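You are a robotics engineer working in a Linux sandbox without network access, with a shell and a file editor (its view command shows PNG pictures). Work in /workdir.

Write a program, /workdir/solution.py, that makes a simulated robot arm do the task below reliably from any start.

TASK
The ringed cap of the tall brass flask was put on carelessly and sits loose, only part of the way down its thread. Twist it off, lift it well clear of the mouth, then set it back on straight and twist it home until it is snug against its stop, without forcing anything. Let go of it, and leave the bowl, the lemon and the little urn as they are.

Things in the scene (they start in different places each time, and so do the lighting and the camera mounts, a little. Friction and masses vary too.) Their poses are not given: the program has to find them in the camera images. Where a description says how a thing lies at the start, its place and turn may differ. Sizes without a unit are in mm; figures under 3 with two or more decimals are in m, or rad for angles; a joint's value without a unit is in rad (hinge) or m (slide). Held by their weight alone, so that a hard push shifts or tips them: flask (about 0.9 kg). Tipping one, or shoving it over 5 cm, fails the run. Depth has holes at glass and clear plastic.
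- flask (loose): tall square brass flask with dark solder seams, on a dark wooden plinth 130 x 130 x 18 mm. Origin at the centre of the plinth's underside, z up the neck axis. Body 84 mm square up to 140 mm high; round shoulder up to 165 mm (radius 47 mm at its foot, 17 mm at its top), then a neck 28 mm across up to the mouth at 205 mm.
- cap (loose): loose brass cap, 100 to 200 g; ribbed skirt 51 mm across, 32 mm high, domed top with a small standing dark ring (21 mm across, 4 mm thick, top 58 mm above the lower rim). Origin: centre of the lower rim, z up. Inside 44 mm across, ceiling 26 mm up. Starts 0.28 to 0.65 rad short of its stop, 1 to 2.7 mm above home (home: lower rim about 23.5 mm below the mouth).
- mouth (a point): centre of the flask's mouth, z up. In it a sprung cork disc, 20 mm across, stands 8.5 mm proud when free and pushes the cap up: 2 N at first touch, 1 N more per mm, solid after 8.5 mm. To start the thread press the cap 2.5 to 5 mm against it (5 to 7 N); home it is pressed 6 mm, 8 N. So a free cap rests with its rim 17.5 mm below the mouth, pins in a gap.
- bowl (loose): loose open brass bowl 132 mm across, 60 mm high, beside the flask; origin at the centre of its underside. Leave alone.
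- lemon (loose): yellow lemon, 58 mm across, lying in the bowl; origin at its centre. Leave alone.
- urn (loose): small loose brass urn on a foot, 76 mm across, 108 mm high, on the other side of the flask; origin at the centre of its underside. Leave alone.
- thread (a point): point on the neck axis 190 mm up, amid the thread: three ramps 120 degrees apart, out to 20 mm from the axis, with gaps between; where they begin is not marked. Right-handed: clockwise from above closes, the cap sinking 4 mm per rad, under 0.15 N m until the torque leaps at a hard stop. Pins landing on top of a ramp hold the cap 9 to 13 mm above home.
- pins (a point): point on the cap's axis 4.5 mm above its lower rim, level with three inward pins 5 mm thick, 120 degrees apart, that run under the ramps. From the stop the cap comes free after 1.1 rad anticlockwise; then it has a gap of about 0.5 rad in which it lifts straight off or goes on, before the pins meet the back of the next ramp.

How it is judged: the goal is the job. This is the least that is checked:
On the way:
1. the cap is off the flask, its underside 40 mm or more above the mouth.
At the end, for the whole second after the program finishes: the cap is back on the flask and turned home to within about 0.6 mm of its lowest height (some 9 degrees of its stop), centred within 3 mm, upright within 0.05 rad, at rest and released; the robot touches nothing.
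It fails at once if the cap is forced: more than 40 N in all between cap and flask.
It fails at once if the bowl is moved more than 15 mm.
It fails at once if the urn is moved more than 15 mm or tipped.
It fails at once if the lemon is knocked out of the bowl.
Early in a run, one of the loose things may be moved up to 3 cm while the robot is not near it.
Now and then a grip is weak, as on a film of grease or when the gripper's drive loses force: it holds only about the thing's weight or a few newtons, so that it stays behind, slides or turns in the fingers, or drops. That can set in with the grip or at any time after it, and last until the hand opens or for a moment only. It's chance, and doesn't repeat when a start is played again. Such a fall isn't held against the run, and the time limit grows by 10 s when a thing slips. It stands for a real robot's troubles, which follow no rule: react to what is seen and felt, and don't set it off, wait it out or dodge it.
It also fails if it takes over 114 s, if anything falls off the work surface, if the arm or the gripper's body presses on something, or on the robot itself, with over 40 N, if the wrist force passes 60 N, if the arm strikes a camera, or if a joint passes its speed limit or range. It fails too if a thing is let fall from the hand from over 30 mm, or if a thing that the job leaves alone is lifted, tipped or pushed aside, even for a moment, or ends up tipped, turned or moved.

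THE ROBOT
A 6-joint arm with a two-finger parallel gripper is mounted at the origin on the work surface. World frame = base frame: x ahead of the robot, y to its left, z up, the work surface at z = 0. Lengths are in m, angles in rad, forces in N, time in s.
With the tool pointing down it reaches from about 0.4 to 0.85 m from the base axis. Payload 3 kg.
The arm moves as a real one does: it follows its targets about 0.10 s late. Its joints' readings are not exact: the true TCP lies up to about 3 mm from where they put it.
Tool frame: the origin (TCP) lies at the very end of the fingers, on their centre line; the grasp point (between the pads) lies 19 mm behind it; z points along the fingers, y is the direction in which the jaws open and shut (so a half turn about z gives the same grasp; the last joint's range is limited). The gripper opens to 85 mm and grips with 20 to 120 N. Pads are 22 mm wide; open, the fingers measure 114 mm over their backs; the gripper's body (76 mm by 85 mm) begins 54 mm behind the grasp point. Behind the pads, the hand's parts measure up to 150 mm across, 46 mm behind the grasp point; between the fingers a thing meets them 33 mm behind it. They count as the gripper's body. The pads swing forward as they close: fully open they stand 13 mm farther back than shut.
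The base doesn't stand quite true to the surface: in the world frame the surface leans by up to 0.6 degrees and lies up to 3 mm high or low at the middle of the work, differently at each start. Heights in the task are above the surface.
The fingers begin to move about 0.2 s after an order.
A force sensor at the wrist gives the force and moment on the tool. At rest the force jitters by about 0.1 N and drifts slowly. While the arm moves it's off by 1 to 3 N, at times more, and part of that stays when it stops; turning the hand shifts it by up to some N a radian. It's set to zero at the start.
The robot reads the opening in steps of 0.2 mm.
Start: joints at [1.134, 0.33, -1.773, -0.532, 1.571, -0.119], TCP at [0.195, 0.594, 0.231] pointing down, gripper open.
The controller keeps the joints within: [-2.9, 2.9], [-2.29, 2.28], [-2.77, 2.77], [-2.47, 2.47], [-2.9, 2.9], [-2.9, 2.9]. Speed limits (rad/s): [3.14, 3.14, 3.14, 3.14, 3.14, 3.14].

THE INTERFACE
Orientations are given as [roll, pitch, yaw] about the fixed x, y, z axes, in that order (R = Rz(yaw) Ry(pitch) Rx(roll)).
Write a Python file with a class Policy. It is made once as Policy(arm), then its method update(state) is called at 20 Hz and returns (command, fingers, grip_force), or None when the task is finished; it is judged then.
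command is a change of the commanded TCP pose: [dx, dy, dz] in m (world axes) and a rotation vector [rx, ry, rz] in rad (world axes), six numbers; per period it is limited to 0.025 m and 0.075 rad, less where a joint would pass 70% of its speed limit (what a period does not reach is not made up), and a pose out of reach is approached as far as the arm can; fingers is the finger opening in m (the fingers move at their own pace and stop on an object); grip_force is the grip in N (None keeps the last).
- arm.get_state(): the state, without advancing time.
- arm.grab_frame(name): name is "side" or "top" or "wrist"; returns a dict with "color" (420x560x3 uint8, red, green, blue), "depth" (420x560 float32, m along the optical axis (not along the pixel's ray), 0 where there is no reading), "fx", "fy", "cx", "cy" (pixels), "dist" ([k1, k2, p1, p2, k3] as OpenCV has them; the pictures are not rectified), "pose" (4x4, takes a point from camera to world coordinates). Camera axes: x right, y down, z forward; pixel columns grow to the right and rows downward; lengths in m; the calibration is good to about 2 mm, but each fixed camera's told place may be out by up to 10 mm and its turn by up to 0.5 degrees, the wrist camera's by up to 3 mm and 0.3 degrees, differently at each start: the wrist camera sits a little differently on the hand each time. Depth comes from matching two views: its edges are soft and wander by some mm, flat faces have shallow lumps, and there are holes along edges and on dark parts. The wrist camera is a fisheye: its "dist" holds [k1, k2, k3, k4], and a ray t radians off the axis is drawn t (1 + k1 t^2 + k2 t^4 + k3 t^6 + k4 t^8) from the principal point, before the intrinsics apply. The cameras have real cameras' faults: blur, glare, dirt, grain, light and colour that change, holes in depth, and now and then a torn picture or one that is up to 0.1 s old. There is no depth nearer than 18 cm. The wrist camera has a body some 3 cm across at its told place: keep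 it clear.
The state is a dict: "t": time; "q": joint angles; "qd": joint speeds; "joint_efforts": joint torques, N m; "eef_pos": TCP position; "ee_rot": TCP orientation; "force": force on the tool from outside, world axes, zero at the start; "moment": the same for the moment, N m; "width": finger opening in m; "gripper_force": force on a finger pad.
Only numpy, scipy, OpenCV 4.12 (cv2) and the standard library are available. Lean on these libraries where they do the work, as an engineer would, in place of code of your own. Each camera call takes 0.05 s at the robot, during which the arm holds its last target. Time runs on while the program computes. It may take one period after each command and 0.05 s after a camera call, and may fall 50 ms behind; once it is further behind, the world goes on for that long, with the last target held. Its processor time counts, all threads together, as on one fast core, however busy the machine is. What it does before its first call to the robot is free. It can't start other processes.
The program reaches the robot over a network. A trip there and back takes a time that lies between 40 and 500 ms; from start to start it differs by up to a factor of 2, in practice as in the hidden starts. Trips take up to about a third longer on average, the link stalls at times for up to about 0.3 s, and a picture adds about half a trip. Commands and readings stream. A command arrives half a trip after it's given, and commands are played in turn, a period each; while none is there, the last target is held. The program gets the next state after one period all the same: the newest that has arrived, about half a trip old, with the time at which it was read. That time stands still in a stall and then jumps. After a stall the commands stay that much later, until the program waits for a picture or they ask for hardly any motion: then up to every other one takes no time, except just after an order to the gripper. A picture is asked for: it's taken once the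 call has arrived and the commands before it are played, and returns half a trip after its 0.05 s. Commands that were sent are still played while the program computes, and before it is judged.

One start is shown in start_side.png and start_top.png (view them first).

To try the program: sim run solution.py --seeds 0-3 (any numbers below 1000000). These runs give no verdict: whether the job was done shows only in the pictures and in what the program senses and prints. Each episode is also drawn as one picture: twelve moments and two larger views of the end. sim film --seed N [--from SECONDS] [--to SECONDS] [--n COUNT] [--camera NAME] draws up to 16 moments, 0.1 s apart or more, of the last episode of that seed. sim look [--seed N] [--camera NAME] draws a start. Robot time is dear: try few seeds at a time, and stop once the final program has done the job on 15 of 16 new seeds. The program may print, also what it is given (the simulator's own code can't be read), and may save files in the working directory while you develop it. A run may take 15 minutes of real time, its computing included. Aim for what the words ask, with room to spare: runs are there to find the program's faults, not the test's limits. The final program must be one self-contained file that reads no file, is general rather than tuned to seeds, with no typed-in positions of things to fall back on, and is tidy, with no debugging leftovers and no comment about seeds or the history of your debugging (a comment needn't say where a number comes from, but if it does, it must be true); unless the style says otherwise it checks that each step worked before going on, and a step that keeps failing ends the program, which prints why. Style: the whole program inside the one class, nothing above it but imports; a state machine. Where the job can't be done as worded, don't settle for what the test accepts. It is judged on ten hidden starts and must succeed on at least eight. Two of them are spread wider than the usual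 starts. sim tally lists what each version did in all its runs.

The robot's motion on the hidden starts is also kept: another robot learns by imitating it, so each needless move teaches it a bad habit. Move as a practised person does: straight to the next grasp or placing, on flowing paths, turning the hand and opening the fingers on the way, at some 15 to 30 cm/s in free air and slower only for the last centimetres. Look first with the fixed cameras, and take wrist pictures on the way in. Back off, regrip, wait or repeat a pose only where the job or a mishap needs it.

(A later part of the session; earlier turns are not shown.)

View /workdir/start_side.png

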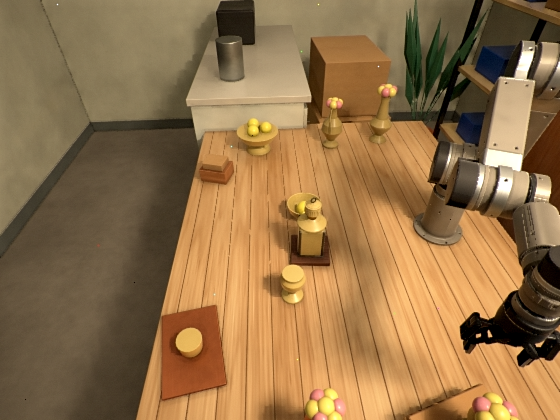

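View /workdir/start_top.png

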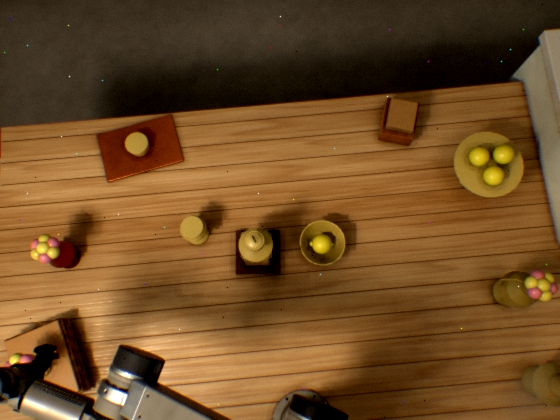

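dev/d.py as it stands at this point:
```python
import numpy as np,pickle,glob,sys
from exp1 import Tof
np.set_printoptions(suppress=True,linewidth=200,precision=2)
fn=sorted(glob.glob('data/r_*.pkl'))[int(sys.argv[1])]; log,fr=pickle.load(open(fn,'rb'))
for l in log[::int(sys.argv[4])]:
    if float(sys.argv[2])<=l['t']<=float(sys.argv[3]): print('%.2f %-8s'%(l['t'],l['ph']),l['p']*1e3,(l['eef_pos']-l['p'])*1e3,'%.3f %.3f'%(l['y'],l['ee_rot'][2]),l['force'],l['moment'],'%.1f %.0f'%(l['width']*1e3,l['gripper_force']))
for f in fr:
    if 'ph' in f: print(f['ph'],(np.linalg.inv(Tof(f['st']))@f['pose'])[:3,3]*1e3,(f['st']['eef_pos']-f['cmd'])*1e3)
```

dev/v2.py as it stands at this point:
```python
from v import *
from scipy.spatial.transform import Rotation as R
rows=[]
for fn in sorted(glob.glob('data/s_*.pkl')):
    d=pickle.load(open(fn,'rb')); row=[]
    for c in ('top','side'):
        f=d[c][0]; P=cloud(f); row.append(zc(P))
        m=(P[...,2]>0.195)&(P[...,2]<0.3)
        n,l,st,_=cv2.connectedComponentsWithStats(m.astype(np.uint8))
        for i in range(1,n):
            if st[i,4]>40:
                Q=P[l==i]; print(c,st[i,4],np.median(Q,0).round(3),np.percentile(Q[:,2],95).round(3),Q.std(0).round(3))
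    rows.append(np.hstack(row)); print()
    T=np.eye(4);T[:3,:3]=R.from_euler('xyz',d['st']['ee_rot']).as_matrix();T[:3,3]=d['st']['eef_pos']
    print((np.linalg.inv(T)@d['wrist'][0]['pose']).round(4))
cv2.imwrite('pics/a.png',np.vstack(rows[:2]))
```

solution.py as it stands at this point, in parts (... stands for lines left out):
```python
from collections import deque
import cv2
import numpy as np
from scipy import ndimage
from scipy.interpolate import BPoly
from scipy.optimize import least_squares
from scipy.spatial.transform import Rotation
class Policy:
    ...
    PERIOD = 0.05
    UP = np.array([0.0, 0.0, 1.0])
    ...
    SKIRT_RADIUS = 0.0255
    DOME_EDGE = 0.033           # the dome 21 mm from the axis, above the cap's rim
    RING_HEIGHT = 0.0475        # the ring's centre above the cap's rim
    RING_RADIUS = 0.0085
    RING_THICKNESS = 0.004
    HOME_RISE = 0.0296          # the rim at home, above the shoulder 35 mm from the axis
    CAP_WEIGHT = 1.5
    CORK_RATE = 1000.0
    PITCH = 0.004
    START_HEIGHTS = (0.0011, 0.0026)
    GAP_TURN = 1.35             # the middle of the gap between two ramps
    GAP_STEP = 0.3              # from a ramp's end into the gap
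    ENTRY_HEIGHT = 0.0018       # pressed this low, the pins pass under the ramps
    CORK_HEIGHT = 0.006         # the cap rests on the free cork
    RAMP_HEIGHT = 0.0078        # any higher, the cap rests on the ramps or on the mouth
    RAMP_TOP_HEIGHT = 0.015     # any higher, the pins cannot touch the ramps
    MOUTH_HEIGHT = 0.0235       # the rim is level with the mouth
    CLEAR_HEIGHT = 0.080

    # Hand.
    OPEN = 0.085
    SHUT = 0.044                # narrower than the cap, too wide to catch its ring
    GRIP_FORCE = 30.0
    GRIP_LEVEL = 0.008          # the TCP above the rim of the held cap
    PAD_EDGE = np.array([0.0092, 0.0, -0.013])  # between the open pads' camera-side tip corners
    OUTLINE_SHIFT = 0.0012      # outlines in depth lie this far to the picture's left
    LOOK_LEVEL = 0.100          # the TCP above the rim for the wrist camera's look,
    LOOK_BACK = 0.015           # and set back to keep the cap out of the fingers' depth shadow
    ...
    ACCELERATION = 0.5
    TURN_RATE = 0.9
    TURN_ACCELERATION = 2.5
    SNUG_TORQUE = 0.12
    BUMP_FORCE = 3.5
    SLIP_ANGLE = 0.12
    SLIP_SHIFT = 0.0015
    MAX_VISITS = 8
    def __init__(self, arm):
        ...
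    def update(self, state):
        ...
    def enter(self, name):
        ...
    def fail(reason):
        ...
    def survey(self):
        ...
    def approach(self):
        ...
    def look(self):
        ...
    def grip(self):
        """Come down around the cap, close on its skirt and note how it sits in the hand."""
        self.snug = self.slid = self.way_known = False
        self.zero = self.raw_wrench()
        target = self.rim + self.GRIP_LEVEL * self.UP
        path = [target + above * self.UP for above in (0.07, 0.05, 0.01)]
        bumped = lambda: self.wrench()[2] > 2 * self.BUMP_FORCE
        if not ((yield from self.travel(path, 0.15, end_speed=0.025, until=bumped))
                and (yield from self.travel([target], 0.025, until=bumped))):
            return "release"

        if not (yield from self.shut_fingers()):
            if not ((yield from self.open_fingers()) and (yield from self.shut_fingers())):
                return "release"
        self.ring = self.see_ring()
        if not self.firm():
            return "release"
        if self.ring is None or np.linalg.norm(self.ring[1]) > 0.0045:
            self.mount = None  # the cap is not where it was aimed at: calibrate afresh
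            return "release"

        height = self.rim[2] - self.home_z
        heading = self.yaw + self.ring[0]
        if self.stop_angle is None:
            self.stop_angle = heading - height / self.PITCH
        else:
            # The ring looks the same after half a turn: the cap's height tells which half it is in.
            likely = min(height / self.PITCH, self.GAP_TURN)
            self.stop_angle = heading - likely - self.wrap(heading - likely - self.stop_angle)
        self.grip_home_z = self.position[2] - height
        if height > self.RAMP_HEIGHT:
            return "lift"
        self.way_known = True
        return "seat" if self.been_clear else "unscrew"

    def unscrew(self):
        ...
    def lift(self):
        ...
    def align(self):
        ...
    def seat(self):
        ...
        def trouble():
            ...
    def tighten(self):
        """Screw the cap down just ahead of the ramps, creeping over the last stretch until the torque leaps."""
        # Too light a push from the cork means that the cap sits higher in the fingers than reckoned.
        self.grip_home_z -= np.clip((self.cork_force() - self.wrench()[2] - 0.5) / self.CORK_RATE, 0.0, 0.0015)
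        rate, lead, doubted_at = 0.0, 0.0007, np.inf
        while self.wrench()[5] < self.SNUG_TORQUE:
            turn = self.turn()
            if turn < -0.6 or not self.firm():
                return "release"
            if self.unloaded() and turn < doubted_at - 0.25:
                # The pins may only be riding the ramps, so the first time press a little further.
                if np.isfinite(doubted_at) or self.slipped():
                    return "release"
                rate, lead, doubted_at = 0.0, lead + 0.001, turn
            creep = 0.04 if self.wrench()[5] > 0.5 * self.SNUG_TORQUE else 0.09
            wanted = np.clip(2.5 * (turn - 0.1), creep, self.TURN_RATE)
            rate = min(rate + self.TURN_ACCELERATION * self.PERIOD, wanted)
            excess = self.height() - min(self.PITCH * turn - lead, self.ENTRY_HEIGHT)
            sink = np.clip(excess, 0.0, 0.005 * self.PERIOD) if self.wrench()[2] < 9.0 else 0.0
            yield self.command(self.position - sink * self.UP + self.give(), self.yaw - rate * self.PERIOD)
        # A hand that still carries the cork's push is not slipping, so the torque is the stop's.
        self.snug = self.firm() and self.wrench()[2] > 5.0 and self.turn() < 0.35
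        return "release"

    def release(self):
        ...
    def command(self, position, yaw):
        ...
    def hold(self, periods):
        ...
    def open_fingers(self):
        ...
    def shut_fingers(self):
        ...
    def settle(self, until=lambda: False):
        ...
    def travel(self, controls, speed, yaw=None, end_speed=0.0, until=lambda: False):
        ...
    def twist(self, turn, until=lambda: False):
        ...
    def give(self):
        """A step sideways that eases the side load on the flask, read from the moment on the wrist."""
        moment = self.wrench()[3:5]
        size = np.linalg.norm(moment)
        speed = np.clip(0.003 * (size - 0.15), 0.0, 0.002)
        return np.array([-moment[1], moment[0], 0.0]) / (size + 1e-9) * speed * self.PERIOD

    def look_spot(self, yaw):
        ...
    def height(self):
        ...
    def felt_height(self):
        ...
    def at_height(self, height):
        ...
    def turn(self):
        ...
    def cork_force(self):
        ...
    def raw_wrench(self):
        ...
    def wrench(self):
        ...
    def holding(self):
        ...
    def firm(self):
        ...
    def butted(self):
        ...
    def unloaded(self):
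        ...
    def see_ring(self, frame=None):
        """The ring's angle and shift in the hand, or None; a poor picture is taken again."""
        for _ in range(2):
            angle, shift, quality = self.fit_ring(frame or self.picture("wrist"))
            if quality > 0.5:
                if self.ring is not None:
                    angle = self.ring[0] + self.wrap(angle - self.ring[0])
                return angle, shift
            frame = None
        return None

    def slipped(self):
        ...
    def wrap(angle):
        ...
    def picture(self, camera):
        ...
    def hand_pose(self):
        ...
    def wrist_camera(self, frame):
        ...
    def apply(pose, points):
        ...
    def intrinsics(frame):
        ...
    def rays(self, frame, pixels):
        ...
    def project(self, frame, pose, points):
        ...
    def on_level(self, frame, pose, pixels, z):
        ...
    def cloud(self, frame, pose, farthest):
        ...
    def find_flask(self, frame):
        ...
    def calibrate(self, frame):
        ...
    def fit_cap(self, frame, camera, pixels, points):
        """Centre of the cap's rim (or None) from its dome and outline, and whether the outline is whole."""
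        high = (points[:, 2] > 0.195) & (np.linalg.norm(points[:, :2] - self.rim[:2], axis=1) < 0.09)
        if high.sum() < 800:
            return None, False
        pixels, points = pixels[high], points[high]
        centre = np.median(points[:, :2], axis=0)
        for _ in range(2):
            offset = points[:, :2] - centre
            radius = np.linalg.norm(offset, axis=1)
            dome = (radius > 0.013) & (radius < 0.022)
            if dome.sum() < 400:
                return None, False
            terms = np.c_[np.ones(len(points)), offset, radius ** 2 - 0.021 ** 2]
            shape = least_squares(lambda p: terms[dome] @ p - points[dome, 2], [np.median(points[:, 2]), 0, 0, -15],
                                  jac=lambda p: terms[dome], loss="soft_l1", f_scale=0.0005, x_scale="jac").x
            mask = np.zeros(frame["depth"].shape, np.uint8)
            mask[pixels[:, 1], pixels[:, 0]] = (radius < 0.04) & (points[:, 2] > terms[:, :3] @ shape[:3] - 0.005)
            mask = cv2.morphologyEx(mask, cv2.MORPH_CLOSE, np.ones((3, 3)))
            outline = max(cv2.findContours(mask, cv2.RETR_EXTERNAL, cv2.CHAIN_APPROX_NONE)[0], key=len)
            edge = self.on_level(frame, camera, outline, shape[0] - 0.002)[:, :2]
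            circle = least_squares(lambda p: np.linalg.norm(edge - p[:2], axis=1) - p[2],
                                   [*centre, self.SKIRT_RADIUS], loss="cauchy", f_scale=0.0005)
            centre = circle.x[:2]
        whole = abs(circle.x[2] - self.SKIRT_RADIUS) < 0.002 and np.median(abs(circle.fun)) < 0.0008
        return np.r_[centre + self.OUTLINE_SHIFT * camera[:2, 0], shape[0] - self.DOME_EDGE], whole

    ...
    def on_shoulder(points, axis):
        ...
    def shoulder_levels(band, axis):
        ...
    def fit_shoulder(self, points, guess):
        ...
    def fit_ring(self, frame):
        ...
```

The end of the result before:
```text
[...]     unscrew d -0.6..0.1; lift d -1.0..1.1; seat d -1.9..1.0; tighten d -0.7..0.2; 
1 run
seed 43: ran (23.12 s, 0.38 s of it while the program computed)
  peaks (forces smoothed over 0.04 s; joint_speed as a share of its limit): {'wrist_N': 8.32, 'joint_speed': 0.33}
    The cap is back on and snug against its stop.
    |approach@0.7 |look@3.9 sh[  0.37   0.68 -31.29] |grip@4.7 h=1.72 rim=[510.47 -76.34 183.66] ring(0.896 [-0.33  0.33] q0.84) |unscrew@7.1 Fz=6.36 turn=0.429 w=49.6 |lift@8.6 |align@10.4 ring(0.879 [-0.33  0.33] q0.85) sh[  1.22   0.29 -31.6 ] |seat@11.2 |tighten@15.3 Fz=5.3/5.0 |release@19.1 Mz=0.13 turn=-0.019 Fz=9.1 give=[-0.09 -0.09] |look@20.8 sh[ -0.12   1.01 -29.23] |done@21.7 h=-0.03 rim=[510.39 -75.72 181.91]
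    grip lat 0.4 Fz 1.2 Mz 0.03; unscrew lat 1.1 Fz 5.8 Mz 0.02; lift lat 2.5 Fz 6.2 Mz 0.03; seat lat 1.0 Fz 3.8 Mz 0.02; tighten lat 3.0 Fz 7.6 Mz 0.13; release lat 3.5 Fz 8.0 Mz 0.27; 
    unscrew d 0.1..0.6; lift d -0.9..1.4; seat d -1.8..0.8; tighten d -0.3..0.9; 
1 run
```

```bash
cd /workdir; python3 dev/d.py -4 5.9 7.3 1 | cut -c1-16,75- | head -20; echo; python3 dev/d.py -2 5.9 7.3 1 | cut -c1-16,75-| head -20; python3 dev/plot.py r 4; echo;  python3 dev/d.py -3 14.5 17 5 | cut -c1-16,75-| head -12
```

View /workdir/pics/p0.png

```text
5.93 grip     [50.04 -0.04] [0.   0.   0.01] 85.1 0
6.00 grip     [50.04  0.03] [0.02 0.01 0.  ] 85.1 0
6.05 grip     [50.16 -0.01] [-0.   -0.01  0.01] 83.7 0
6.13 grip     [50.07  0.05] [-0.01 -0.    0.01] 72.7 0
6.17 grip     [50.13 -0.14] [0.01 0.01 0.01] 68.2 0
6.22 grip     [50.04 -0.01] [ 0.01 -0.    0.  ] 61.0 0
6.25 grip     [50.14 -0.03] [ 0.01 -0.   -0.  ] 56.1 0
6.27 grip     [50.18  0.13] [0.   0.   0.01] 53.7 0
6.32 release  [50.4   4.92] [-0.05  0.03  0.  ] 50.0 34
6.98 release  [50.52 -0.51] [-0.05  0.02  0.03] 50.6 7
7.03 release  [50.53 -0.47] [-0.06  0.03  0.  ] 50.6 7
7.08 release  [50.46 -0.48] [-0.05  0.02  0.02] 50.6 7
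7.12 release  [50.03  3.43] [0.01 0.26 0.01] 49.6 35
7.17 release  [50.35  4.17] [-0.01  0.18  0.01] 49.6 34
7.23 release  [50.16  4.1 ] [0.01 0.17 0.02] 49.6 34
7.28 release  [50.12  4.05] [-0.    0.17  0.02] 49.6 34
look [  67.68   
grip [  67.9    
look [  67.87   
grip [  67.9    

5.91 grip     [50.45 -0.24] [-0.02 -0.01 -0.01] 85.1 0
6.00 grip     [50.32  0.03] [ 0.01  0.   -0.01] 85.1 0
6.03 grip     [50.37 -0.16] [-0.   -0.02 -0.  ] 81.5 0
6.08 grip     [50.28  0.06] [-0.01 -0.01 -0.01] 75.1 0
6.13 grip     [50.32  0.15] [-0.02 -0.01 -0.  ] 68.2 0
6.17 grip     [50.32 -0.  ] [-0.   -0.01 -0.02] 63.5 0
6.22 grip     [50.41  0.16] [-0.01 -0.01 -0.02] 56.1 0
6.27 release  [52.63  4.57] [-0.43  0.09 -0.01] 50.4 33
6.92 release  [50.65 -0.29] [-0.04 -0.02 -0.01] 51.5 5
6.97 release  [50.61 -0.18] [-0.04 -0.01 -0.02] 51.5 5
7.02 release  [50.67 -0.23] [-0.04 -0.01 -0.  ] 51.5 5
7.12 release  [50.59 -0.31] [-0.05 -0.02 -0.01] 51.5 5
7.17 release  [50.69 -0.17] [-0.04 -0.01 -0.01] 51.5 5
7.22 release  [50.7  -0.28] [-0.04 -0.02 -0.02] 51.5 5
7.22 release  [50.72 -0.16] [-0.04  0.   -0.01] 51.5 5
7.22 release  [50.72 -0.16] [-0.04  0.   -0.01] 51.5 5
7.22 release  [50.72 -0.16] [-0.04  0.   -0.01] 51.5 5
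7.22 release  [50.72 -0.16] [-0.04  0.   -0.01] 51.5 5
7.22 release  [50.72 -0.16] [-0.04  0.   -0.01] 51.5 5
look [  67.68   

14.64 seat     [-0.43 -0.91] [-0.01 -0.01 -0.  ] 50.4 33
14.90 seat     [-0.57 -0.75] [-0.01 -0.01  0.01] 50.4 34
15.17 seat     [-0.35  1.3 ] [-0.04  0.08 -0.01] 50.4 34
15.41 tighten  [-1.28  3.97] [-0.15  0.17  0.01] 50.4 34
15.63 tighten  [-1.27  4.71] [-0.18  0.04  0.01] 51.5 34
15.91 tighten  [-1.26  4.96] [-0.14 -0.11  0.02] 51.5 34
16.16 tighten  [-0.55  4.45] [-0.03 -0.03  0.02] 51.5 34
16.38 tighten  [ 0.09  4.65] [-0.01 -0.01  0.01] 51.5 34
16.66 tighten  [ 0.01  4.74] [-0.03 -0.    0.01] 51.5 34
16.90 tighten  [-0.58  4.51] [-0.02 -0.01  0.01] 51.5 34
look [  67.67   
grip [  67.9
```

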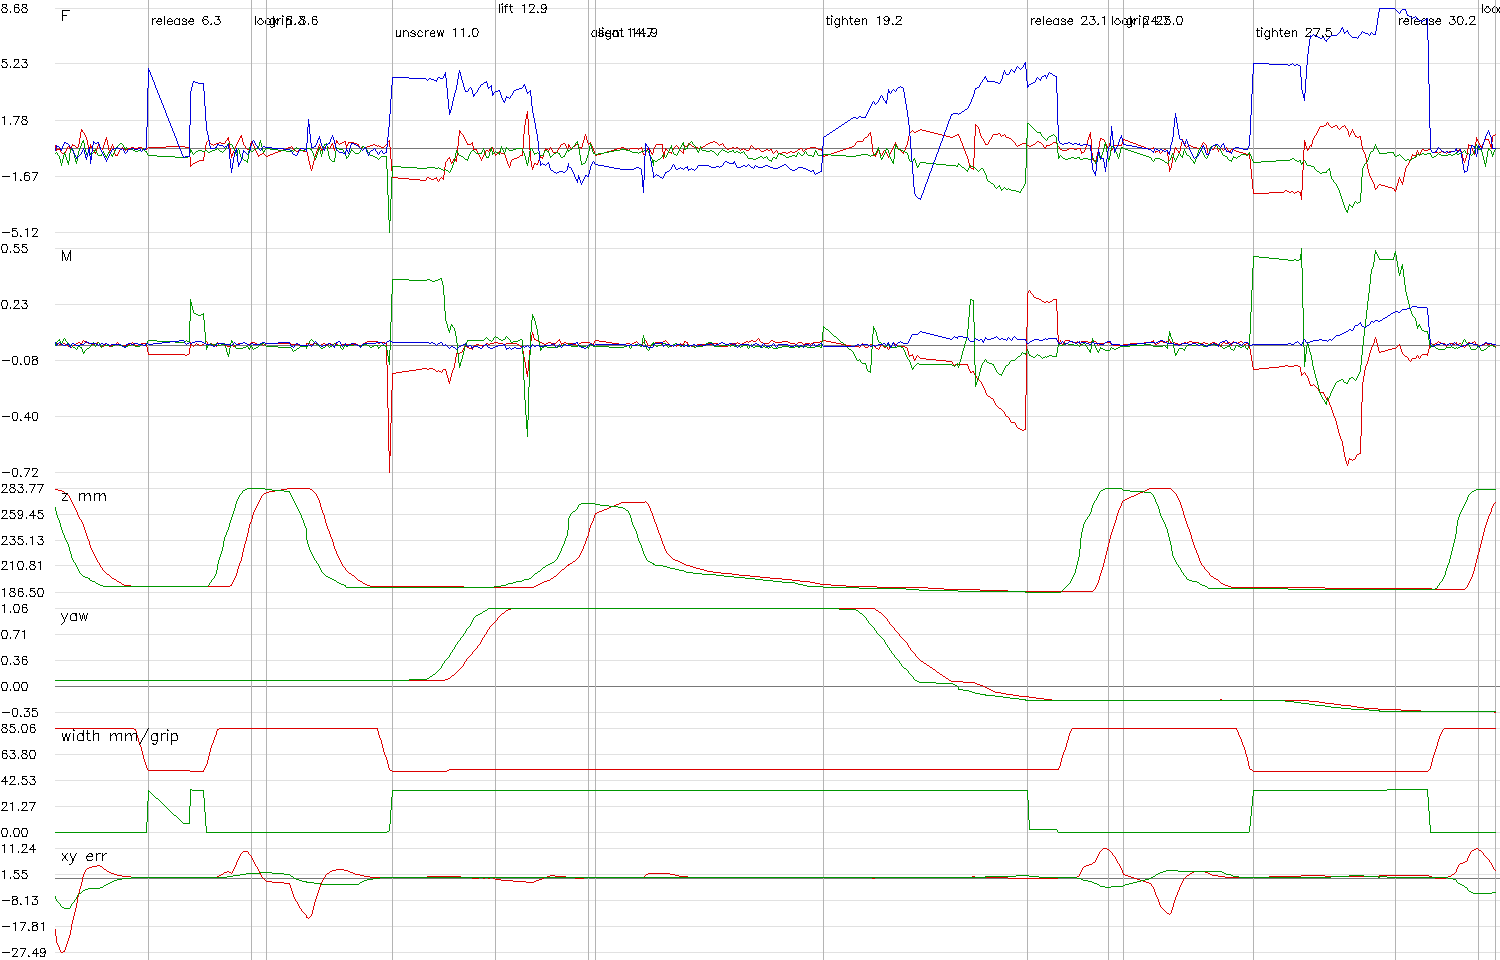

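```bash
cd /workdir; cat > dev/ed.py <<'E'
s=open('solution.py').read()
def rep(a,b):
    global s
    assert s.count(a)==1,a
    s=s.replace(a,b)
rep('''        if not (yield from self.shut_fingers()):
            if not ((yield from self.open_fingers()) and (yield from self.shut_fingers())):
                return "release"
        self.ring = self.see_ring()
        if not self.firm():
            return "release"
''','''        for _ in range(2):
            if (yield from self.shut_fingers()):
                self.ring = self.see_ring()
                if self.firm():
                    break
            yield from self.open_fingers()
        else:
            return "release"
''')
rep("rate, lead, doubted_at = 0.0, 0.0007, np.inf","rate, doubted_at = 0.0, np.inf")
rep("                rate, lead, doubted_at = 0.0, lead + 0.001, turn\n","                self.grip_home_z -= 0.001\n                rate, doubted_at = 0.0, turn\n")
rep("self.PITCH * turn - lead","self.PITCH * turn - self.RAMP_CLEARANCE")
rep("    CORK_HEIGHT =","    RAMP_CLEARANCE = 0.0007     # the pins are held this far below the ramps while closing\n    CORK_HEIGHT =")
open('solution.py','w').write(s)
E
python3 dev/ed.py
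mk(){ cat solution.py dev/tail.py - > dev/run$1.py <<E
class Policy(Logged):
    greasy=None
    def fake(s,st):
        return dict(st,gripper_force=34.0) if s.greasy and st['width']<.056 else st
    def picture(s,c):
        f=super().picture(c); s.sensed=s.fake(s.sensed); return f
    def update(s,st):
        if s.greasy is None and s.state=='$2' and ($3): s.greasy=True; s.w=st['width']+$4
        out=super().update(s.fake(st))
        if out and s.greasy:
            if out[1]>.08: s.greasy=False
            else: return out[0],s.w,out[2]
        return out
E
}
mk A unscrew "s.turn()>.7" 0.003; mk B tighten "s.turn()<.8" 0.003; mk C lift "s.height()>.012" 0.003
i=44; for k in A B C; do sim run dev/run$k.py --seeds $i | grep -v 'drawn\|printed'; i=$((i+1)); done
```

```text
seed 44: ran (30.62 s, 0.57 s of it while the program computed)
  peaks (forces smoothed over 0.04 s; joint_speed as a share of its limit): {'wrist_N': 9.59, 'joint_speed': 0.34}
    The cap is back on and snug against its stop.
    |approach@0.7 |look@3.8 sh[ -0.35   0.29 -30.93] |grip@4.7 h=1.55 rim=[423.03 -92.44 180.57] ring(1.153 [-0.33 -0.33] q0.82) |unscrew@7.2 Fz=6.57 turn=0.387 w=50.4 ring(0.703 [-0.33  0.66] q0.82) |release@9.2 |look@10.7 sh[ -0.79  -1.17 -32.54] |grip@11.5 h=3.41 rim=[423.86 -92.9  182.42] ring(0.680 [-0.33  0.33] q0.84) |unscrew@14.1 Fz=4.82 turn=0.876 w=50.4 |lift@15.2 |align@16.9 ring(0.618 [-0.66  0.33] q0.90) sh[  0.68  -0.96 -33.15] |seat@17.6 |tighten@21.8 Fz=4.2/5.1 |release@26.9 Mz=0.14 turn=-0.137 Fz=10.0 give=[-0.26  0.26] |look@28.4 sh[ -0.85   0.67 -29.5 ] |done@29.2 h=0.09 rim=[423.7  -92.7  179.11]
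    grip lat 4.2 Fz 1.7 Mz 0.02; unscrew lat 1.9 Fz 5.7 Mz 0.05; lift lat 1.4 Fz 4.9 Mz 0.02; seat lat 1.3 Fz 3.2 Mz 0.03; tighten lat 3.7 Fz 9.2 Mz 0.16; release lat 2.6 Fz 8.8 Mz 0.21; 
    unscrew d -5.7..0.8; lift d -0.4..2.6; seat d -1.5..0.5; tighten d -0.5..1.4; 
1 run
seed 45: ran (37.78 s, 1.23 s of it while the program computed)
  peaks (forces smoothed over 0.04 s; joint_speed as a share of its limit): {'wrist_N': 9.76, 'joint_speed': 0.31}
    The cap is back on and snug against its stop.
    |approach@0.8 |look@3.5 sh[ -0.92   1.36 -31.74] |grip@4.3 h=2.25 rim=[458.23  55.97 183.76] ring(0.900 [-0.34  0.67] q0.83) ring(0.897 [-0.34  0.34] q0.84) |unscrew@9.0 Fz=5.83 turn=0.563 w=49.6 |lift@10.4 |align@12.2 ring(0.924 [-0.34  0.67] q0.77) sh[  0.25   0.32 -31.98] |seat@12.9 |tighten@17.0 Fz=3.6/4.9 ring(1.458 [0.34 2.7 ] q0.72) |release@19.4 Mz=-0.01 turn=0.168 Fz=1.0 give=[-0.1  0. ] |look@20.9 sh[ -2.     1.73 -32.01] |grip@21.6 h=3.09 rim=[458.17  56.4  184.59] ring(1.445 [0.   0.34] q0.84) |seat@24.1 Fz=5.36 turn=0.689 w=49.8 |tighten@24.6 Fz=1.9/5.5 |release@24.6 Mz=0.00 turn=0.689 Fz=1.9 give=[0. 0.] |look@26.0 sh[ -2.07   1.42 -32.41] |grip@26.8 h=3.48 rim=[458.14  56.85 184.98] ring(-1.587 [0.34 0.34] q0.84) |seat@29.3 Fz=4.87 turn=0.799 w=49.6 |tighten@29.9 Fz=5.6/4.8 |release@34.1 Mz=0.12 turn=-0.094 Fz=10.2 give=[-0.27 -0.38] |look@35.6 sh[ -0.59   2.08 -29.38] |done@36.4 h=0.13 rim=[458.04  57.69 181.64]
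    grip lat 1.2 Fz 5.9 Mz 0.02; unscrew lat 0.6 Fz 4.7 Mz 0.03; lift lat 1.5 Fz 5.1 Mz 0.02; seat lat 2.6 Fz 4.8 Mz 0.03; tighten lat 4.4 Fz 8.9 Mz 0.11; release lat 3.3 Fz 10.1 Mz 0.20; 
    unscrew d -0.3..0.4; lift d -0.4..3.4; seat d -2.8..1.1; tighten d -6.2..1.5; 
1 run
seed 46: ran (37.38 s, 0.8 s of it while the program computed)
  peaks (forces smoothed over 0.04 s; joint_speed as a share of its limit): {'wrist_N': 9.06, 'joint_speed': 0.31}
    The cap is back on and snug against its stop.
    |approach@0.7 |look@3.9 sh[  0.14   0.73 -31.87] |grip@4.6 h=2.15 rim=[626.21  15.39 181.69] ring(0.625 [0.   0.33] q0.84) |unscrew@7.2 Fz=5.92 turn=0.537 w=50.4 |lift@8.8 |align@10.5 ring(1.378 [-3.96 -0.66] q0.08) ring(1.328 [-4.29 -0.66] q0.08) sh[ -0.4    0.44 -31.99] |seat@11.6 felt=7.5 gap=1.35 |release@18.4 Fz=0.1/1.0 |look@19.8 sh[ -0.67   0.06 -35.31] |grip@20.6 h=5.77 rim=[626.55  15.77 185.3 ] ring(0.667 [-0.33  0.66] q0.83) |unscrew@23.0 Fz=2.47 turn=1.392 w=50.2 |lift@23.5 |align@25.1 ring(0.662 [-0.33  0.66] q0.81) sh[ -0.48   0.41 -35.82] |seat@25.7 |tighten@29.8 Fz=4.5/4.7 |release@33.7 Mz=0.12 turn=-0.015 Fz=8.3 give=[-0.16 -3.94] |look@35.2 sh[  0.68  -0.45 -29.96] |done@36.0 h=0.07 rim=[625.97  17.12 179.61]
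    grip lat 0.5 Fz 1.3 Mz 0.02; unscrew lat 1.7 Fz 5.3 Mz 0.02; lift lat 2.0 Fz 5.0 Mz 0.02; seat lat 1.1 Fz 3.4 Mz 0.02; tighten lat 5.0 Fz 7.3 Mz 0.11; release lat 4.0 Fz 8.8 Mz 0.17; 
    unscrew d 0.2..1.2; lift d -0.7..1.6; seat d -1.5..2.0; tighten d -1.8..0.3; 
1 run
```

```bash
cd /workdir; python3 dev/d.py -1 22.3 34.6 5
```

```text
22.51 grip     [626.55  15.77 193.3 ] [0.09 0.24 0.64] 0.836 0.836 [ 0.33  0.   -0.05] [ 0.01  0.   -0.01] 57.4 0
23.36 unscrew  [626.55  15.77 193.3 ] [0.08 0.26 0.63] 0.797 0.836 [0.17 0.15 0.82] [ 0.01 -0.02  0.01] 50.2 34
23.63 lift     [627.46  15.8  195.39] [-0.82  0.23 -1.4 ] 0.794 0.822 [0.18 0.13 0.81] [-0.01 -0.04  0.  ] 50.2 34
23.89 lift     [627.69  15.8  198.38] [-1.06  0.22 -4.42] 0.794 0.795 [ 0.3  -0.1   0.76] [-0.02 -0.05  0.01] 50.2 34
24.11 lift     [627.74  15.8  201.3 ] [-1.65  0.28 -7.79] 0.794 0.794 [-0.67 -0.36  1.31] [ 0.    0.1  -0.01] 50.2 35
24.38 lift     [626.91  15.78 211.05] [ -0.02   0.21 -14.5 ] 0.794 0.794 [-0.18 -0.48 -1.28] [-0.   -0.02 -0.01] 50.2 34
24.63 lift     [626.55  15.77 219.6 ] [  0.7    0.22 -14.63] 0.794 0.794 [ 0.01 -0.29 -1.78] [-0.   -0.01 -0.  ] 50.2 34
24.88 lift     [626.55  15.77 250.17] [  0.16   0.26 -34.99] 0.794 0.794 [ 0.16  0.26 -1.2 ] [ 0.01  0.   -0.  ] 50.2 34
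25.09 lift     [626.55  15.77 267.54] [ -0.11   0.27 -42.11] 0.794 0.794 [-0.27 -1.01 -2.27] [ 0.    0.01 -0.02] 50.2 34
25.83 seat     [626.55  15.77 263.79] [-0.04  0.27  4.27] 0.794 0.794 [ 0.05 -0.15 -0.97] [ 0.02 -0.01 -0.02] 50.2 34
26.09 seat     [626.55  15.77 233.79] [-0.03  0.27 34.27] 0.794 0.794 [ 0.02 -0.25 -1.  ] [ 0.01 -0.01  0.  ] 50.2 34
26.40 seat     [626.55  15.77 211.46] [ 1.72  0.1  50.14] 0.794 0.794 [ 0.19  0.05 -0.82] [ 0.01 -0.   -0.01] 50.2 34
26.65 seat     [626.55  15.77 208.64] [ 1.46  0.12 18.81] 0.794 0.794 [-0.13  0.17 -1.74] [-0.  0. -0.] 50.2 34
26.90 seat     [626.55  15.77 205.64] [0.72 0.17 8.06] 0.794 0.794 [-0.12 -0.01 -1.14] [-0.01 -0.    0.  ] 50.2 34
27.16 seat     [626.55  15.77 202.64] [0.24 0.23 6.33] 0.794 0.794 [ 0.29 -0.11 -0.9 ] [-0.   -0.01 -0.01] 50.2 34
27.42 seat     [626.55  15.77 201.54] [0.11 0.27 3.88] 0.794 0.794 [ 0.15 -0.01 -1.27] [0.01 0.   0.  ] 50.2 34
27.64 seat     [626.55  15.77 200.29] [0.05 0.26 2.82] 0.794 0.794 [-0.1  -0.1  -0.83] [ 0.   -0.   -0.01] 50.2 34
27.89 seat     [626.55  15.77 199.04] [0.07 0.25 2.84] 0.794 0.794 [-0.09 -0.17 -0.99] [-0.   -0.02  0.  ] 50.2 34
28.13 seat     [626.55  15.77 197.79] [0.05 0.25 2.88] 0.794 0.794 [-0.17 -0.25 -1.01] [ 0.   -0.01  0.  ] 50.2 34
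28.41 seat     [626.55  15.77 196.54] [0.06 0.24 2.73] 0.794 0.794 [ 0.27 -0.28 -1.1 ] [ 0.01 -0.01 -0.  ] 50.2 34
28.66 seat     [626.55  15.77 195.29] [0.06 0.26 2.75] 0.794 0.794 [ 0.01 -0.25 -1.12] [-0.   -0.02  0.  ] 50.2 34
28.90 seat     [626.55  15.77 194.04] [0.06 0.27 2.79] 0.794 0.794 [ 0.02 -0.01 -0.96] [ 0.   -0.01  0.  ] 50.2 34
29.17 seat     [626.55  15.77 192.54] [0.05 0.25 2.92] 0.794 0.794 [ 0.04 -0.05 -0.99] [ 0. -0.  0.] 50.2 34
29.41 seat     [626.55  15.77 190.04] [0.08 0.26 4.29] 0.794 0.794 [-0.28 -0.05  0.81] [-0.    0.08  0.  ] 50.2 34
29.59 seat     [626.55  15.77 189.34] [0.22 0.25 3.55] 0.794 0.794 [-0.51  0.12  2.31] [-0.03  0.12  0.01] 50.2 35
29.91 tighten  [626.51  15.76 189.34] [0.26 0.26 0.96] 0.757 0.794 [-0.77 -0.5   4.43] [-0.12  0.18 -0.01] 50.2 35
30.15 tighten  [626.49  15.75 189.34] [0.24 0.26 0.78] 0.574 0.794 [ 0.18 -0.57  4.72] [-0.13 -0.    0.  ] 50.2 35
30.35 tighten  [626.49  15.75 189.34] [0.21 0.26 0.75] 0.349 0.752 [ 0.51 -0.79  4.62] [-0.07 -0.07  0.02] 50.2 35
30.67 tighten  [626.49  15.75 189.34] [0.14 0.28 0.65] 0.124 0.509 [0.07 0.04 5.22] [-0.05 -0.04  0.  ] 50.2 35
30.88 tighten  [626.49  15.75 188.82] [0.17 0.29 1.24] -0.101 0.314 [ 0.29 -0.19  4.66] [-0.05 -0.03  0.01] 50.2 35
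31.16 tighten  [626.49  15.75 188.06] [0.15 0.29 1.96] -0.271 0.067 [ 0.22 -0.35  5.14] [-0.06 -0.04  0.01] 50.2 35
31.42 tighten  [626.49  15.74 187.66] [0.45 0.25 2.16] -0.359 -0.135 [-0.07 -0.59  3.54] [-0.15  0.05  0.02] 50.2 35
31.66 tighten  [626.54  15.6  187.45] [0.27 0.35 1.51] -0.404 -0.282 [ 1.29 -3.5   6.04] [-0.63 -0.17  0.04] 50.2 35
31.86 tighten  [626.63  15.16 187.35] [0.25 0.77 1.42] -0.428 -0.351 [ 1.02 -4.61  6.58] [-0.85 -0.17  0.03] 50.2 35
32.13 tighten  [626.7   14.67 187.26] [0.2  1.26 1.25] -0.451 -0.401 [ 0.52 -3.92  6.36] [-0.74 -0.07  0.04] 50.2 35
32.39 tighten  [626.72  14.17 187.17] [0.21 1.75 1.18] -0.473 -0.426 [ 0.67 -4.6   6.84] [-0.88 -0.07  0.04] 50.2 35
32.66 tighten  [626.75  13.67 187.08] [0.2  2.23 1.14] -0.496 -0.449 [ 0.57 -4.39  6.67] [-0.85 -0.04  0.04] 50.2 35
32.92 tighten  [626.76  13.17 186.99] [0.22 2.77 1.14] -0.518 -0.471 [ 0.29 -3.75  6.97] [-0.75 -0.    0.04] 50.2 35
33.12 tighten  [626.73  12.68 186.9 ] [0.3  3.22 1.23] -0.541 -0.489 [-0.13 -4.58  7.11] [-0.87  0.06  0.05] 50.2 35
33.39 tighten  [626.62  12.2  186.83] [0.42 3.73 1.23] -0.556 -0.512 [-1.07 -3.39  7.29] [-0.67  0.3   0.09] 50.2 35
33.65 tighten  [626.38  11.84 186.79] [0.7  4.1  1.24] -0.566 -0.535 [-1.72 -2.36  7.31] [-0.47  0.44  0.11] 50.2 35
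33.83 release  [626.38  11.84 186.79] [0.71 4.13 1.24] -0.566 -0.545 [-1.84 -1.62  6.71] [-0.37  0.38  0.14] 50.2 35
34.16 release  [626.38  11.84 186.79] [0.48 4.12 0.94] -0.566 -0.555 [ 1.55 -2.86  8.82] [-0.55 -0.2   0.16] 50.2 35
34.38 release  [626.37  11.85 190.54] [-0.15  4.22 -3.56] -0.566 -0.557 [ 0.38 -0.1   0.31] [-0.   -0.02  0.  ] 70.4 0
34.60 release  [625.63  12.56 221.79] [  0.63   1.74 -34.8 ] -0.566 -0.561 [ 0.19 -0.11 -0.15] [-0.01 -0.01 -0.  ] 85.1 0
look [  67.75   -8.92 -142.15] [-0.13  0.24  0.52]
grip [  67.89   -8.89 -142.21] [0.14 0.22 0.66]
align [  67.91   -8.86 -142.26] [-0.02  0.28  0.55]
align [  67.89   -8.9  -142.18] [0.03 0.27 0.61]
look [  68.18   -9.21 -141.72] [-0.03  0.43  0.18]
grip [  67.87   -8.88 -142.18] [0.1  0.26 0.66]
align [  67.9    -8.87 -142.27] [-0.03  0.26  0.51]
look [  68.22   -8.3  -141.5 ] [-0.04  0.03  0.17]
```

```bash
cd /workdir; cat > dev/ed.py <<'E'
s=open('solution.py').read()
def rep(a,b):
    global s
    assert s.count(a)==1,a
    s=s.replace(a,b)
rep('''        speed = np.clip(0.003 * (size - 0.15), 0.0, 0.002)
        return np.array([-moment[1], moment[0], 0.0]) / (size + 1e-9) * speed * self.PERIOD
''','''        away = np.array([-moment[1], moment[0], 0.0]) / (size + 1e-9)
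        if (self.position - self.sensed["eef_pos"]) @ away > 0.0015:
            return np.zeros(3)  # a joint is sticking: going on would only wind it up
        return away * np.clip(0.003 * (size - 0.15), 0.0, 0.002) * self.PERIOD
''')
open('solution.py','w').write(s)
E
python3 dev/ed.py; awk 'length>120' solution.py; sim run solution.py --seeds 200-207
```

```bash
cd /workdir; sim run solution.py --seeds 208-215
```

```text
seed 200: ran (24.26 s, 0.34 s of it while the program computed)
  peaks (forces smoothed over 0.04 s; joint_speed as a share of its limit): {'wrist_N': 7.7, 'joint_speed': 0.35}
  printed:
    The cap is back on and snug against its stop.
seed 201: ran (24.13 s, 0.38 s of it while the program computed)
  peaks (forces smoothed over 0.04 s; joint_speed as a share of its limit): {'wrist_N': 9.35, 'joint_speed': 0.33}
  printed:
    The cap is back on and snug against its stop.
seed 202: ran (23.7 s, 0.29 s of it while the program computed)
  peaks (forces smoothed over 0.04 s; joint_speed as a share of its limit): {'wrist_N': 8.32, 'joint_speed': 0.31}
  printed:
    The cap is back on and snug against its stop.
seed 203: ran (24.35 s, 0.33 s of it while the program computed)
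  peaks (forces smoothed over 0.04 s; joint_speed as a share of its limit): {'wrist_N': 8.72, 'joint_speed': 0.34}
  printed:
    The cap is back on and snug against its stop.
seed 204: ran (21.93 s, 0.24 s of it while the program computed)
  peaks (forces smoothed over 0.04 s; joint_speed as a share of its limit): {'wrist_N': 8.66, 'joint_speed': 0.32}
  printed:
    The cap is back on and snug against its stop.
seed 205: ran (24.92 s, 0.28 s of it while the program computed)
  peaks (forces smoothed over 0.04 s; joint_speed as a share of its limit): {'wrist_N': 8.0, 'joint_speed': 0.34}
  printed:
    The cap is back on and snug against its stop.
seed 206: ran (25.71 s, 0.29 s of it while the program computed)
  peaks (forces smoothed over 0.04 s; joint_speed as a share of its limit): {'wrist_N': 9.37, 'joint_speed': 0.32}
  printed:
    The cap is back on and snug against its stop.
seed 207: ran (23.61 s, 0.38 s of it while the program computed)
  peaks (forces smoothed over 0.04 s; joint_speed as a share of its limit): {'wrist_N': 8.79, 'joint_speed': 0.33}
  printed:
    The cap is back on and snug against its stop.
seed 200 drawn, picture: /workdir/pics/film_67_200.png
seed 201 drawn, picture: /workdir/pics/film_67_201.png
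seed 202 drawn, picture: /workdir/pics/film_67_202.png
seed 203 drawn, picture: /workdir/pics/film_67_203.png
seed 204 drawn, picture: /workdir/pics/film_67_204.png
seed 205 drawn, picture: /workdir/pics/film_67_205.png
seed 206 drawn, picture: /workdir/pics/film_67_206.png
seed 207 drawn, picture: /workdir/pics/film_67_207.png
8 run
```

```text
seed 208: ran (23.26 s, 0.34 s of it while the program computed)
  peaks (forces smoothed over 0.04 s; joint_speed as a share of its limit): {'wrist_N': 9.17, 'joint_speed': 0.3}
  printed:
    The cap is back on and snug against its stop.
seed 209: ran (21.91 s, 0.46 s of it while the program computed)
  peaks (forces smoothed over 0.04 s; joint_speed as a share of its limit): {'wrist_N': 8.1, 'joint_speed': 0.31}
  printed:
    The cap is back on and snug against its stop.
seed 210: ran (23.4 s, 0.3 s of it while the program computed)
  peaks (forces smoothed over 0.04 s; joint_speed as a share of its limit): {'wrist_N': 8.96, 'joint_speed': 0.32}
  printed:
    The cap is back on and snug against its stop.
seed 211: ran (24.13 s, 0.41 s of it while the program computed)
  peaks (forces smoothed over 0.04 s; joint_speed as a share of its limit): {'wrist_N': 8.07, 'joint_speed': 0.32}
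  printed:
    The cap is back on and snug against its stop.
seed 212: ran (23.85 s, 0.27 s of it while the program computed)
  peaks (forces smoothed over 0.04 s; joint_speed as a share of its limit): {'wrist_N': 8.62, 'joint_speed': 0.32}
  printed:
    The cap is back on and snug against its stop.
seed 213: ran (24.92 s, 0.29 s of it while the program computed)
  peaks (forces smoothed over 0.04 s; joint_speed as a share of its limit): {'wrist_N': 9.07, 'joint_speed': 0.34}
  printed:
    The cap is back on and snug against its stop.
seed 214: ran (22.27 s, 0.32 s of it while the program computed)
  peaks (forces smoothed over 0.04 s; joint_speed as a share of its limit): {'wrist_N': 8.26, 'joint_speed': 0.34}
  printed:
    The cap is back on and snug against its stop.
seed 215: ran (24.12 s, 0.36 s of it while the program computed)
  peaks (forces smoothed over 0.04 s; joint_speed as a share of its limit): {'wrist_N': 9.44, 'joint_speed': 0.3}
  printed:
    The cap is back on and snug against its stop.
seed 208 drawn, picture: /workdir/pics/film_75_208.png
seed 209 drawn, picture: /workdir/pics/film_75_209.png
seed 210 drawn, picture: /workdir/pics/film_75_210.png
seed 211 drawn, picture: /workdir/pics/film_75_211.png
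seed 212 drawn, picture: /workdir/pics/film_75_212.png
seed 213 drawn, picture: /workdir/pics/film_75_213.png
seed 214 drawn, picture: /workdir/pics/film_75_214.png
seed 215 drawn, picture: /workdir/pics/film_75_215.png
8 run
```

View /workdir/pics/film_67_206.png

```bash
cd /workdir; python3 - <<'E'
import cv2,glob,numpy as np
fs=sorted(glob.glob('pics/film_*_2[01][0-9].png'),key=lambda f:f[-7:]); T=[]
for f in fs:
    im=cv2.imread(f); T.append(cv2.resize(im[675:975,60:560],(400,240)))
cv2.imwrite('pics/a.png',np.vstack([np.hstack(T[i:i+4]) for i in range(0,16,4)]))
E
sim film --seed 213 --from 7 --to 22 --n 12 --camera side; sim tally | tail -5; sed -n '/def look_spot/,/def picture/p' solution.py
```

View /workdir/pics/a.png

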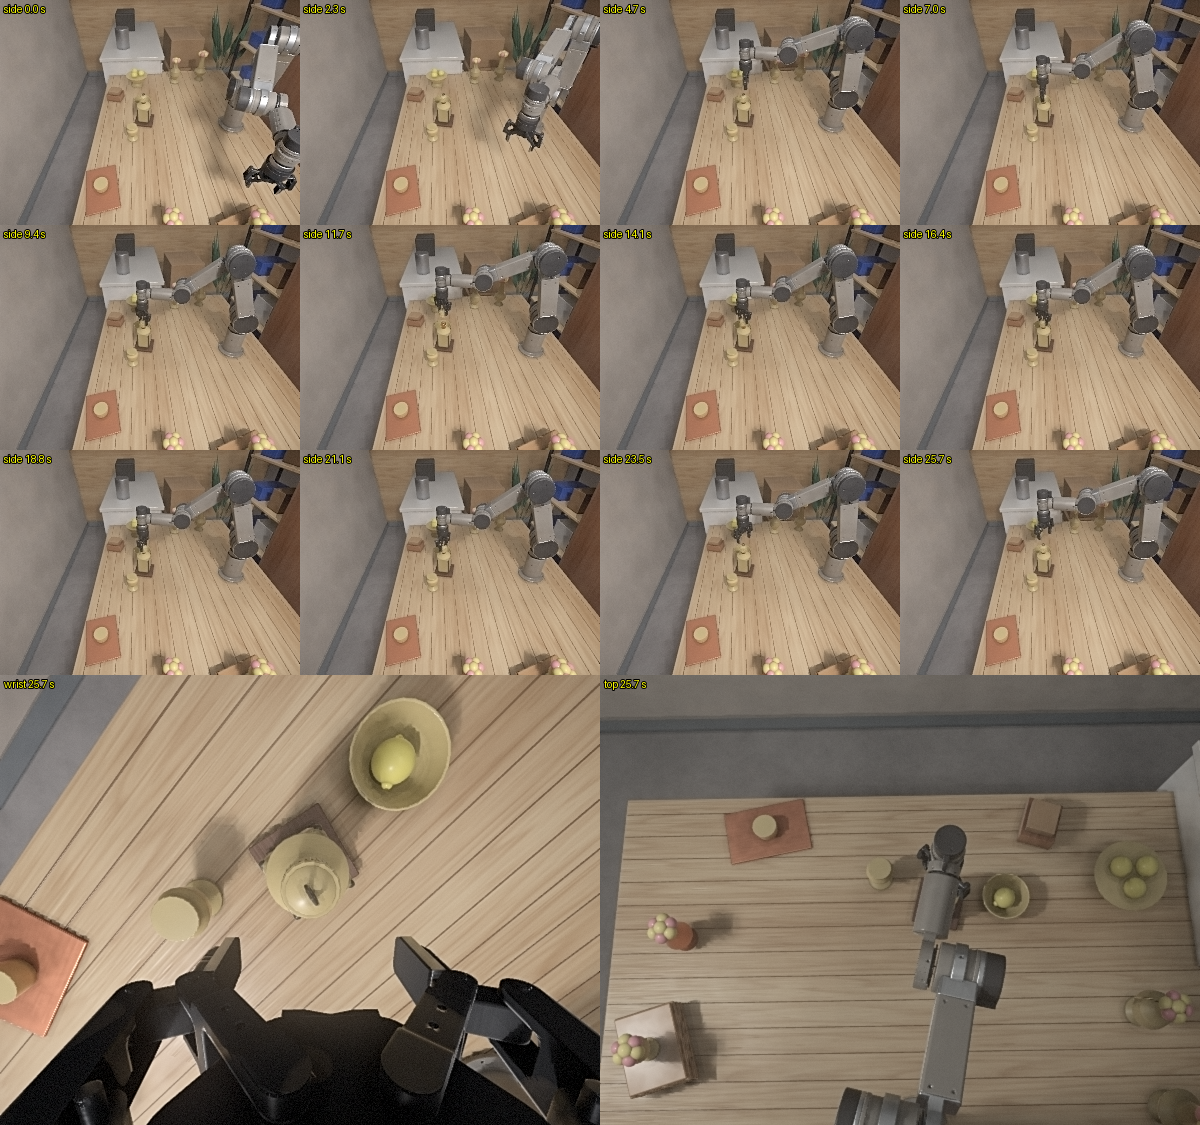

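```text
picture: /workdir/pics/part_0_213.png
version 18, dev/runD.py: 1 runs, on seeds 43; peak wrist force 8 N, highest fall 0 mm, largest shift of a thing to be left alone 0 mm
version 19, dev/runA.py: 1 runs, on seeds 44; peak wrist force 10 N, highest fall 0 mm, largest shift of a thing to be left alone 0 mm
version 20, dev/runB.py: 1 runs, on seeds 45; peak wrist force 10 N, highest fall 0 mm, largest shift of a thing to be left alone 0 mm
version 21, dev/runC.py: 1 runs, on seeds 46; peak wrist force 9 N, highest fall 8 mm, largest shift of a thing to be left alone 0 mm
version 22, solution.py as it stands: 16 runs, on seeds 200-215; peak wrist force 9 N, highest fall 0 mm, largest shift of a thing to be left alone 0 mm
    def look_spot(self, yaw):
        return self.rim + [-self.LOOK_BACK * np.cos(yaw), -self.LOOK_BACK * np.sin(yaw), self.LOOK_LEVEL]

    # ------------------------------------------------------------------ the cap in the hand

    def height(self):
        return self.position[2] - self.grip_home_z

    def felt_height(self):
        """The cap's height when the newest readings were taken."""
        return self.sensed["eef_pos"][2] - self.grip_home_z

    def at_height(self, height):
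        return np.r_[self.position[:2], self.grip_home_z + height]

    def turn(self):
        return self.yaw + self.ring[0] - self.stop_angle

    def cork_force(self):
        """What the cork should be pushing with; closing the fingers presses the cap down a little too."""
        pressed = self.CORK_HEIGHT - self.felt_height() + 0.0005
        return 2.0 + self.CORK_RATE * pressed if pressed > -0.001 else 0.0

    def raw_wrench(self):
        return np.median(list(self.wrenches)[-3:], axis=0)

    def wrench(self):
        return self.raw_wrench() - self.zero

    def holding(self):
        return 0.047 < self.sensed["width"] < 0.056 and self.sensed["gripper_force"] > 0.0

    def firm(self):
        return self.holding() and self.sensed["gripper_force"] > 0.6 * self.GRIP_FORCE

    def butted(self):
        """Whether something resists turning the cap any further open."""
        return self.wrench()[5] < -self.SNUG_TORQUE

    def unloaded(self):
        """Whether the hand feels too little of the cork's push, as when the cap has slid up."""
        return np.max(self.wrenches, axis=0)[2] - self.zero[2] < self.cork_force() - 2.5

    def see_ring(self, frame=None):
        """The ring's angle and shift in the hand, or None; a poor picture is taken again."""
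        for _ in range(2):
            angle, shift, quality = self.fit_ring(frame or self.picture("wrist"))
            if quality > 0.5:
                if self.ring is not None:
                    angle = self.ring[0] + self.wrap(angle - self.ring[0])
                return angle, shift
            frame = None
        return None

    def slipped(self):
        """Whether a new picture shows that the cap has moved in the fingers, or the grip has gone."""
        ring = self.see_ring()
        return (ring is None or not self.firm() or abs(ring[0] - self.ring[0]) > self.SLIP_ANGLE
                or np.linalg.norm(ring[1] - self.ring[1]) > self.SLIP_SHIFT)

    @staticmethod
    def wrap(angle):
        """The angle, less the nearest whole number of half turns."""
        return (angle + np.pi / 2) % np.pi - np.pi / 2

    # ------------------------------------------------------------------ camera geometry

    def picture(self, camera):
```

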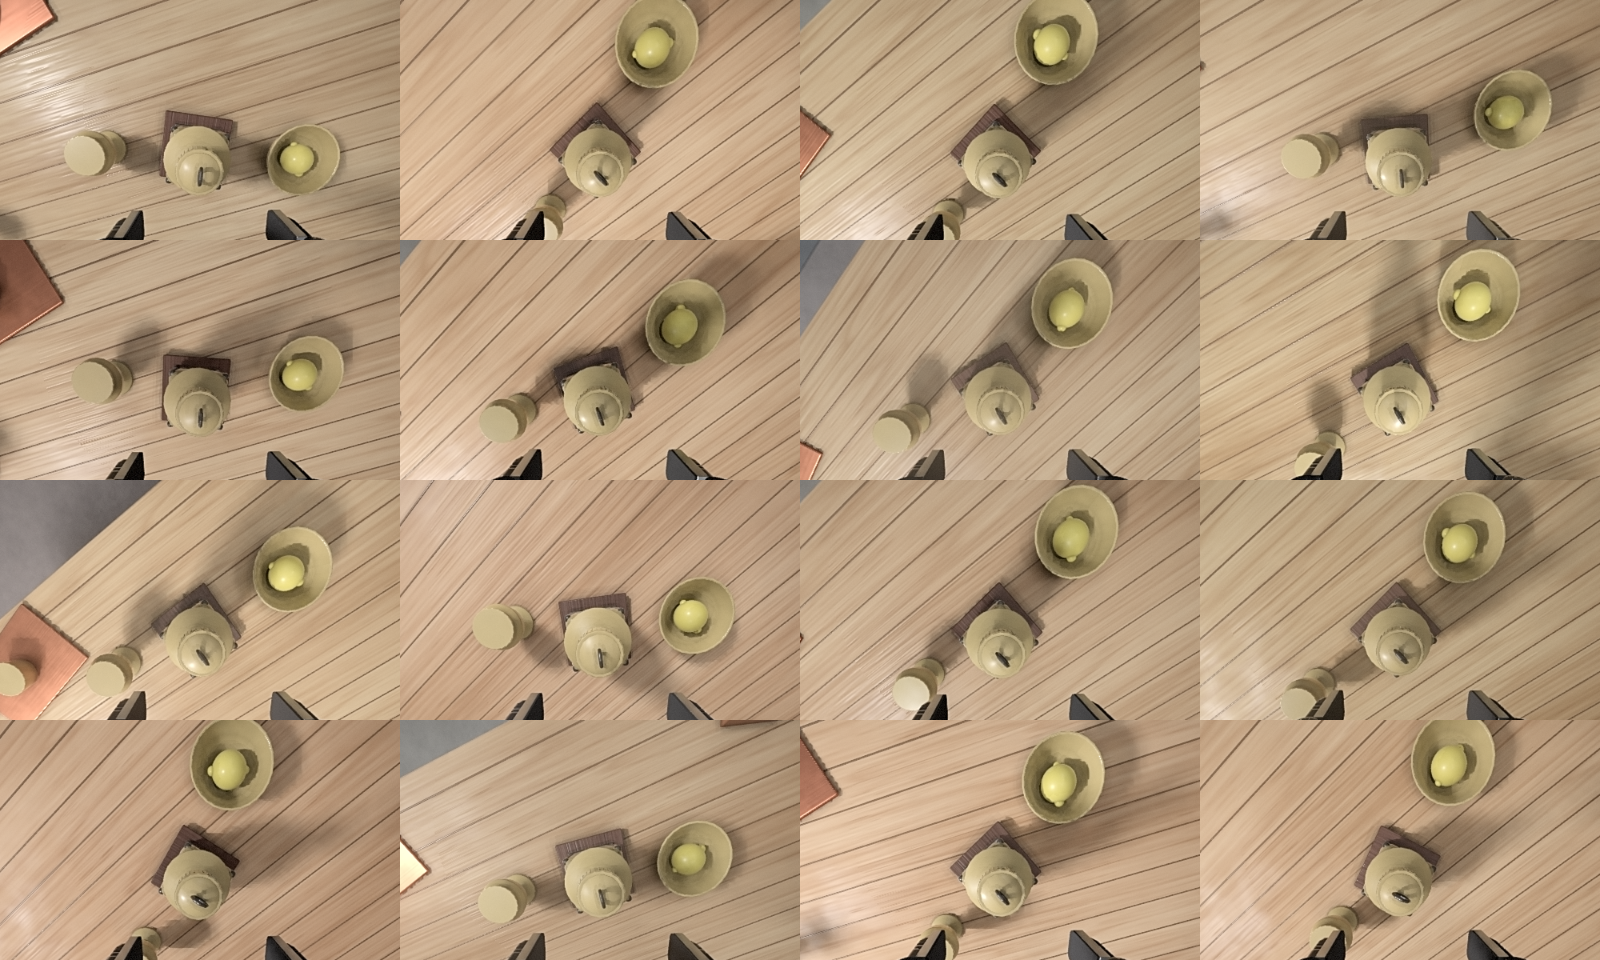

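```bash
cd /workdir; sim tally; head -9 solution.py; grep -n "print\|open(" solution.py
```

```text
versions 1-10: 36 runs
version 11, dev/runC.py: 1 runs, on seeds 34; peak wrist force 19 N, highest fall 0 mm, largest shift of a thing to be left alone 0 mm
version 12, dev/runD.py: 1 runs, on seeds 35; peak wrist force 57 N, highest fall 0 mm, largest shift of a thing to be left alone 0 mm
version 13, dev/run.py: 4 runs, on seeds 36-39; peak wrist force 2 N, highest fall 0 mm, largest shift of a thing to be left alone 0 mm
version 14, dev/run.py: 10 runs, on seeds 100-109; peak wrist force 10 N, highest fall 0 mm, largest shift of a thing to be left alone 0 mm
version 15, dev/runA.py: 1 runs, on seeds 40; peak wrist force 9 N, highest fall 0 mm, largest shift of a thing to be left alone 0 mm
version 16, dev/runB.py: 1 runs, on seeds 41; peak wrist force 8 N, highest fall 0 mm, largest shift of a thing to be left alone 0 mm
version 17, dev/runC.py: 1 runs, on seeds 42; peak wrist force 9 N, highest fall 0 mm, largest shift of a thing to be left alone 0 mm
version 18, dev/runD.py: 1 runs, on seeds 43; peak wrist force 8 N, highest fall 0 mm, largest shift of a thing to be left alone 0 mm
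version 19, dev/runA.py: 1 runs, on seeds 44; peak wrist force 10 N, highest fall 0 mm, largest shift of a thing to be left alone 0 mm
version 20, dev/runB.py: 1 runs, on seeds 45; peak wrist force 10 N, highest fall 0 mm, largest shift of a thing to be left alone 0 mm
version 21, dev/runC.py: 1 runs, on seeds 46; peak wrist force 9 N, highest fall 8 mm, largest shift of a thing to be left alone 0 mm
version 22, solution.py as it stands: 16 runs, on seeds 200-215; peak wrist force 9 N, highest fall 0 mm, largest shift of a thing to be left alone 0 mm
from collections import deque

import cv2
import numpy as np
from scipy import ndimage
from scipy.interpolate import BPoly
from scipy.optimize import least_squares
from scipy.spatial.transform import Rotation

117:        print("Giving up:", reason)
172:            print("The cap is back on and snug against its stop.")
```

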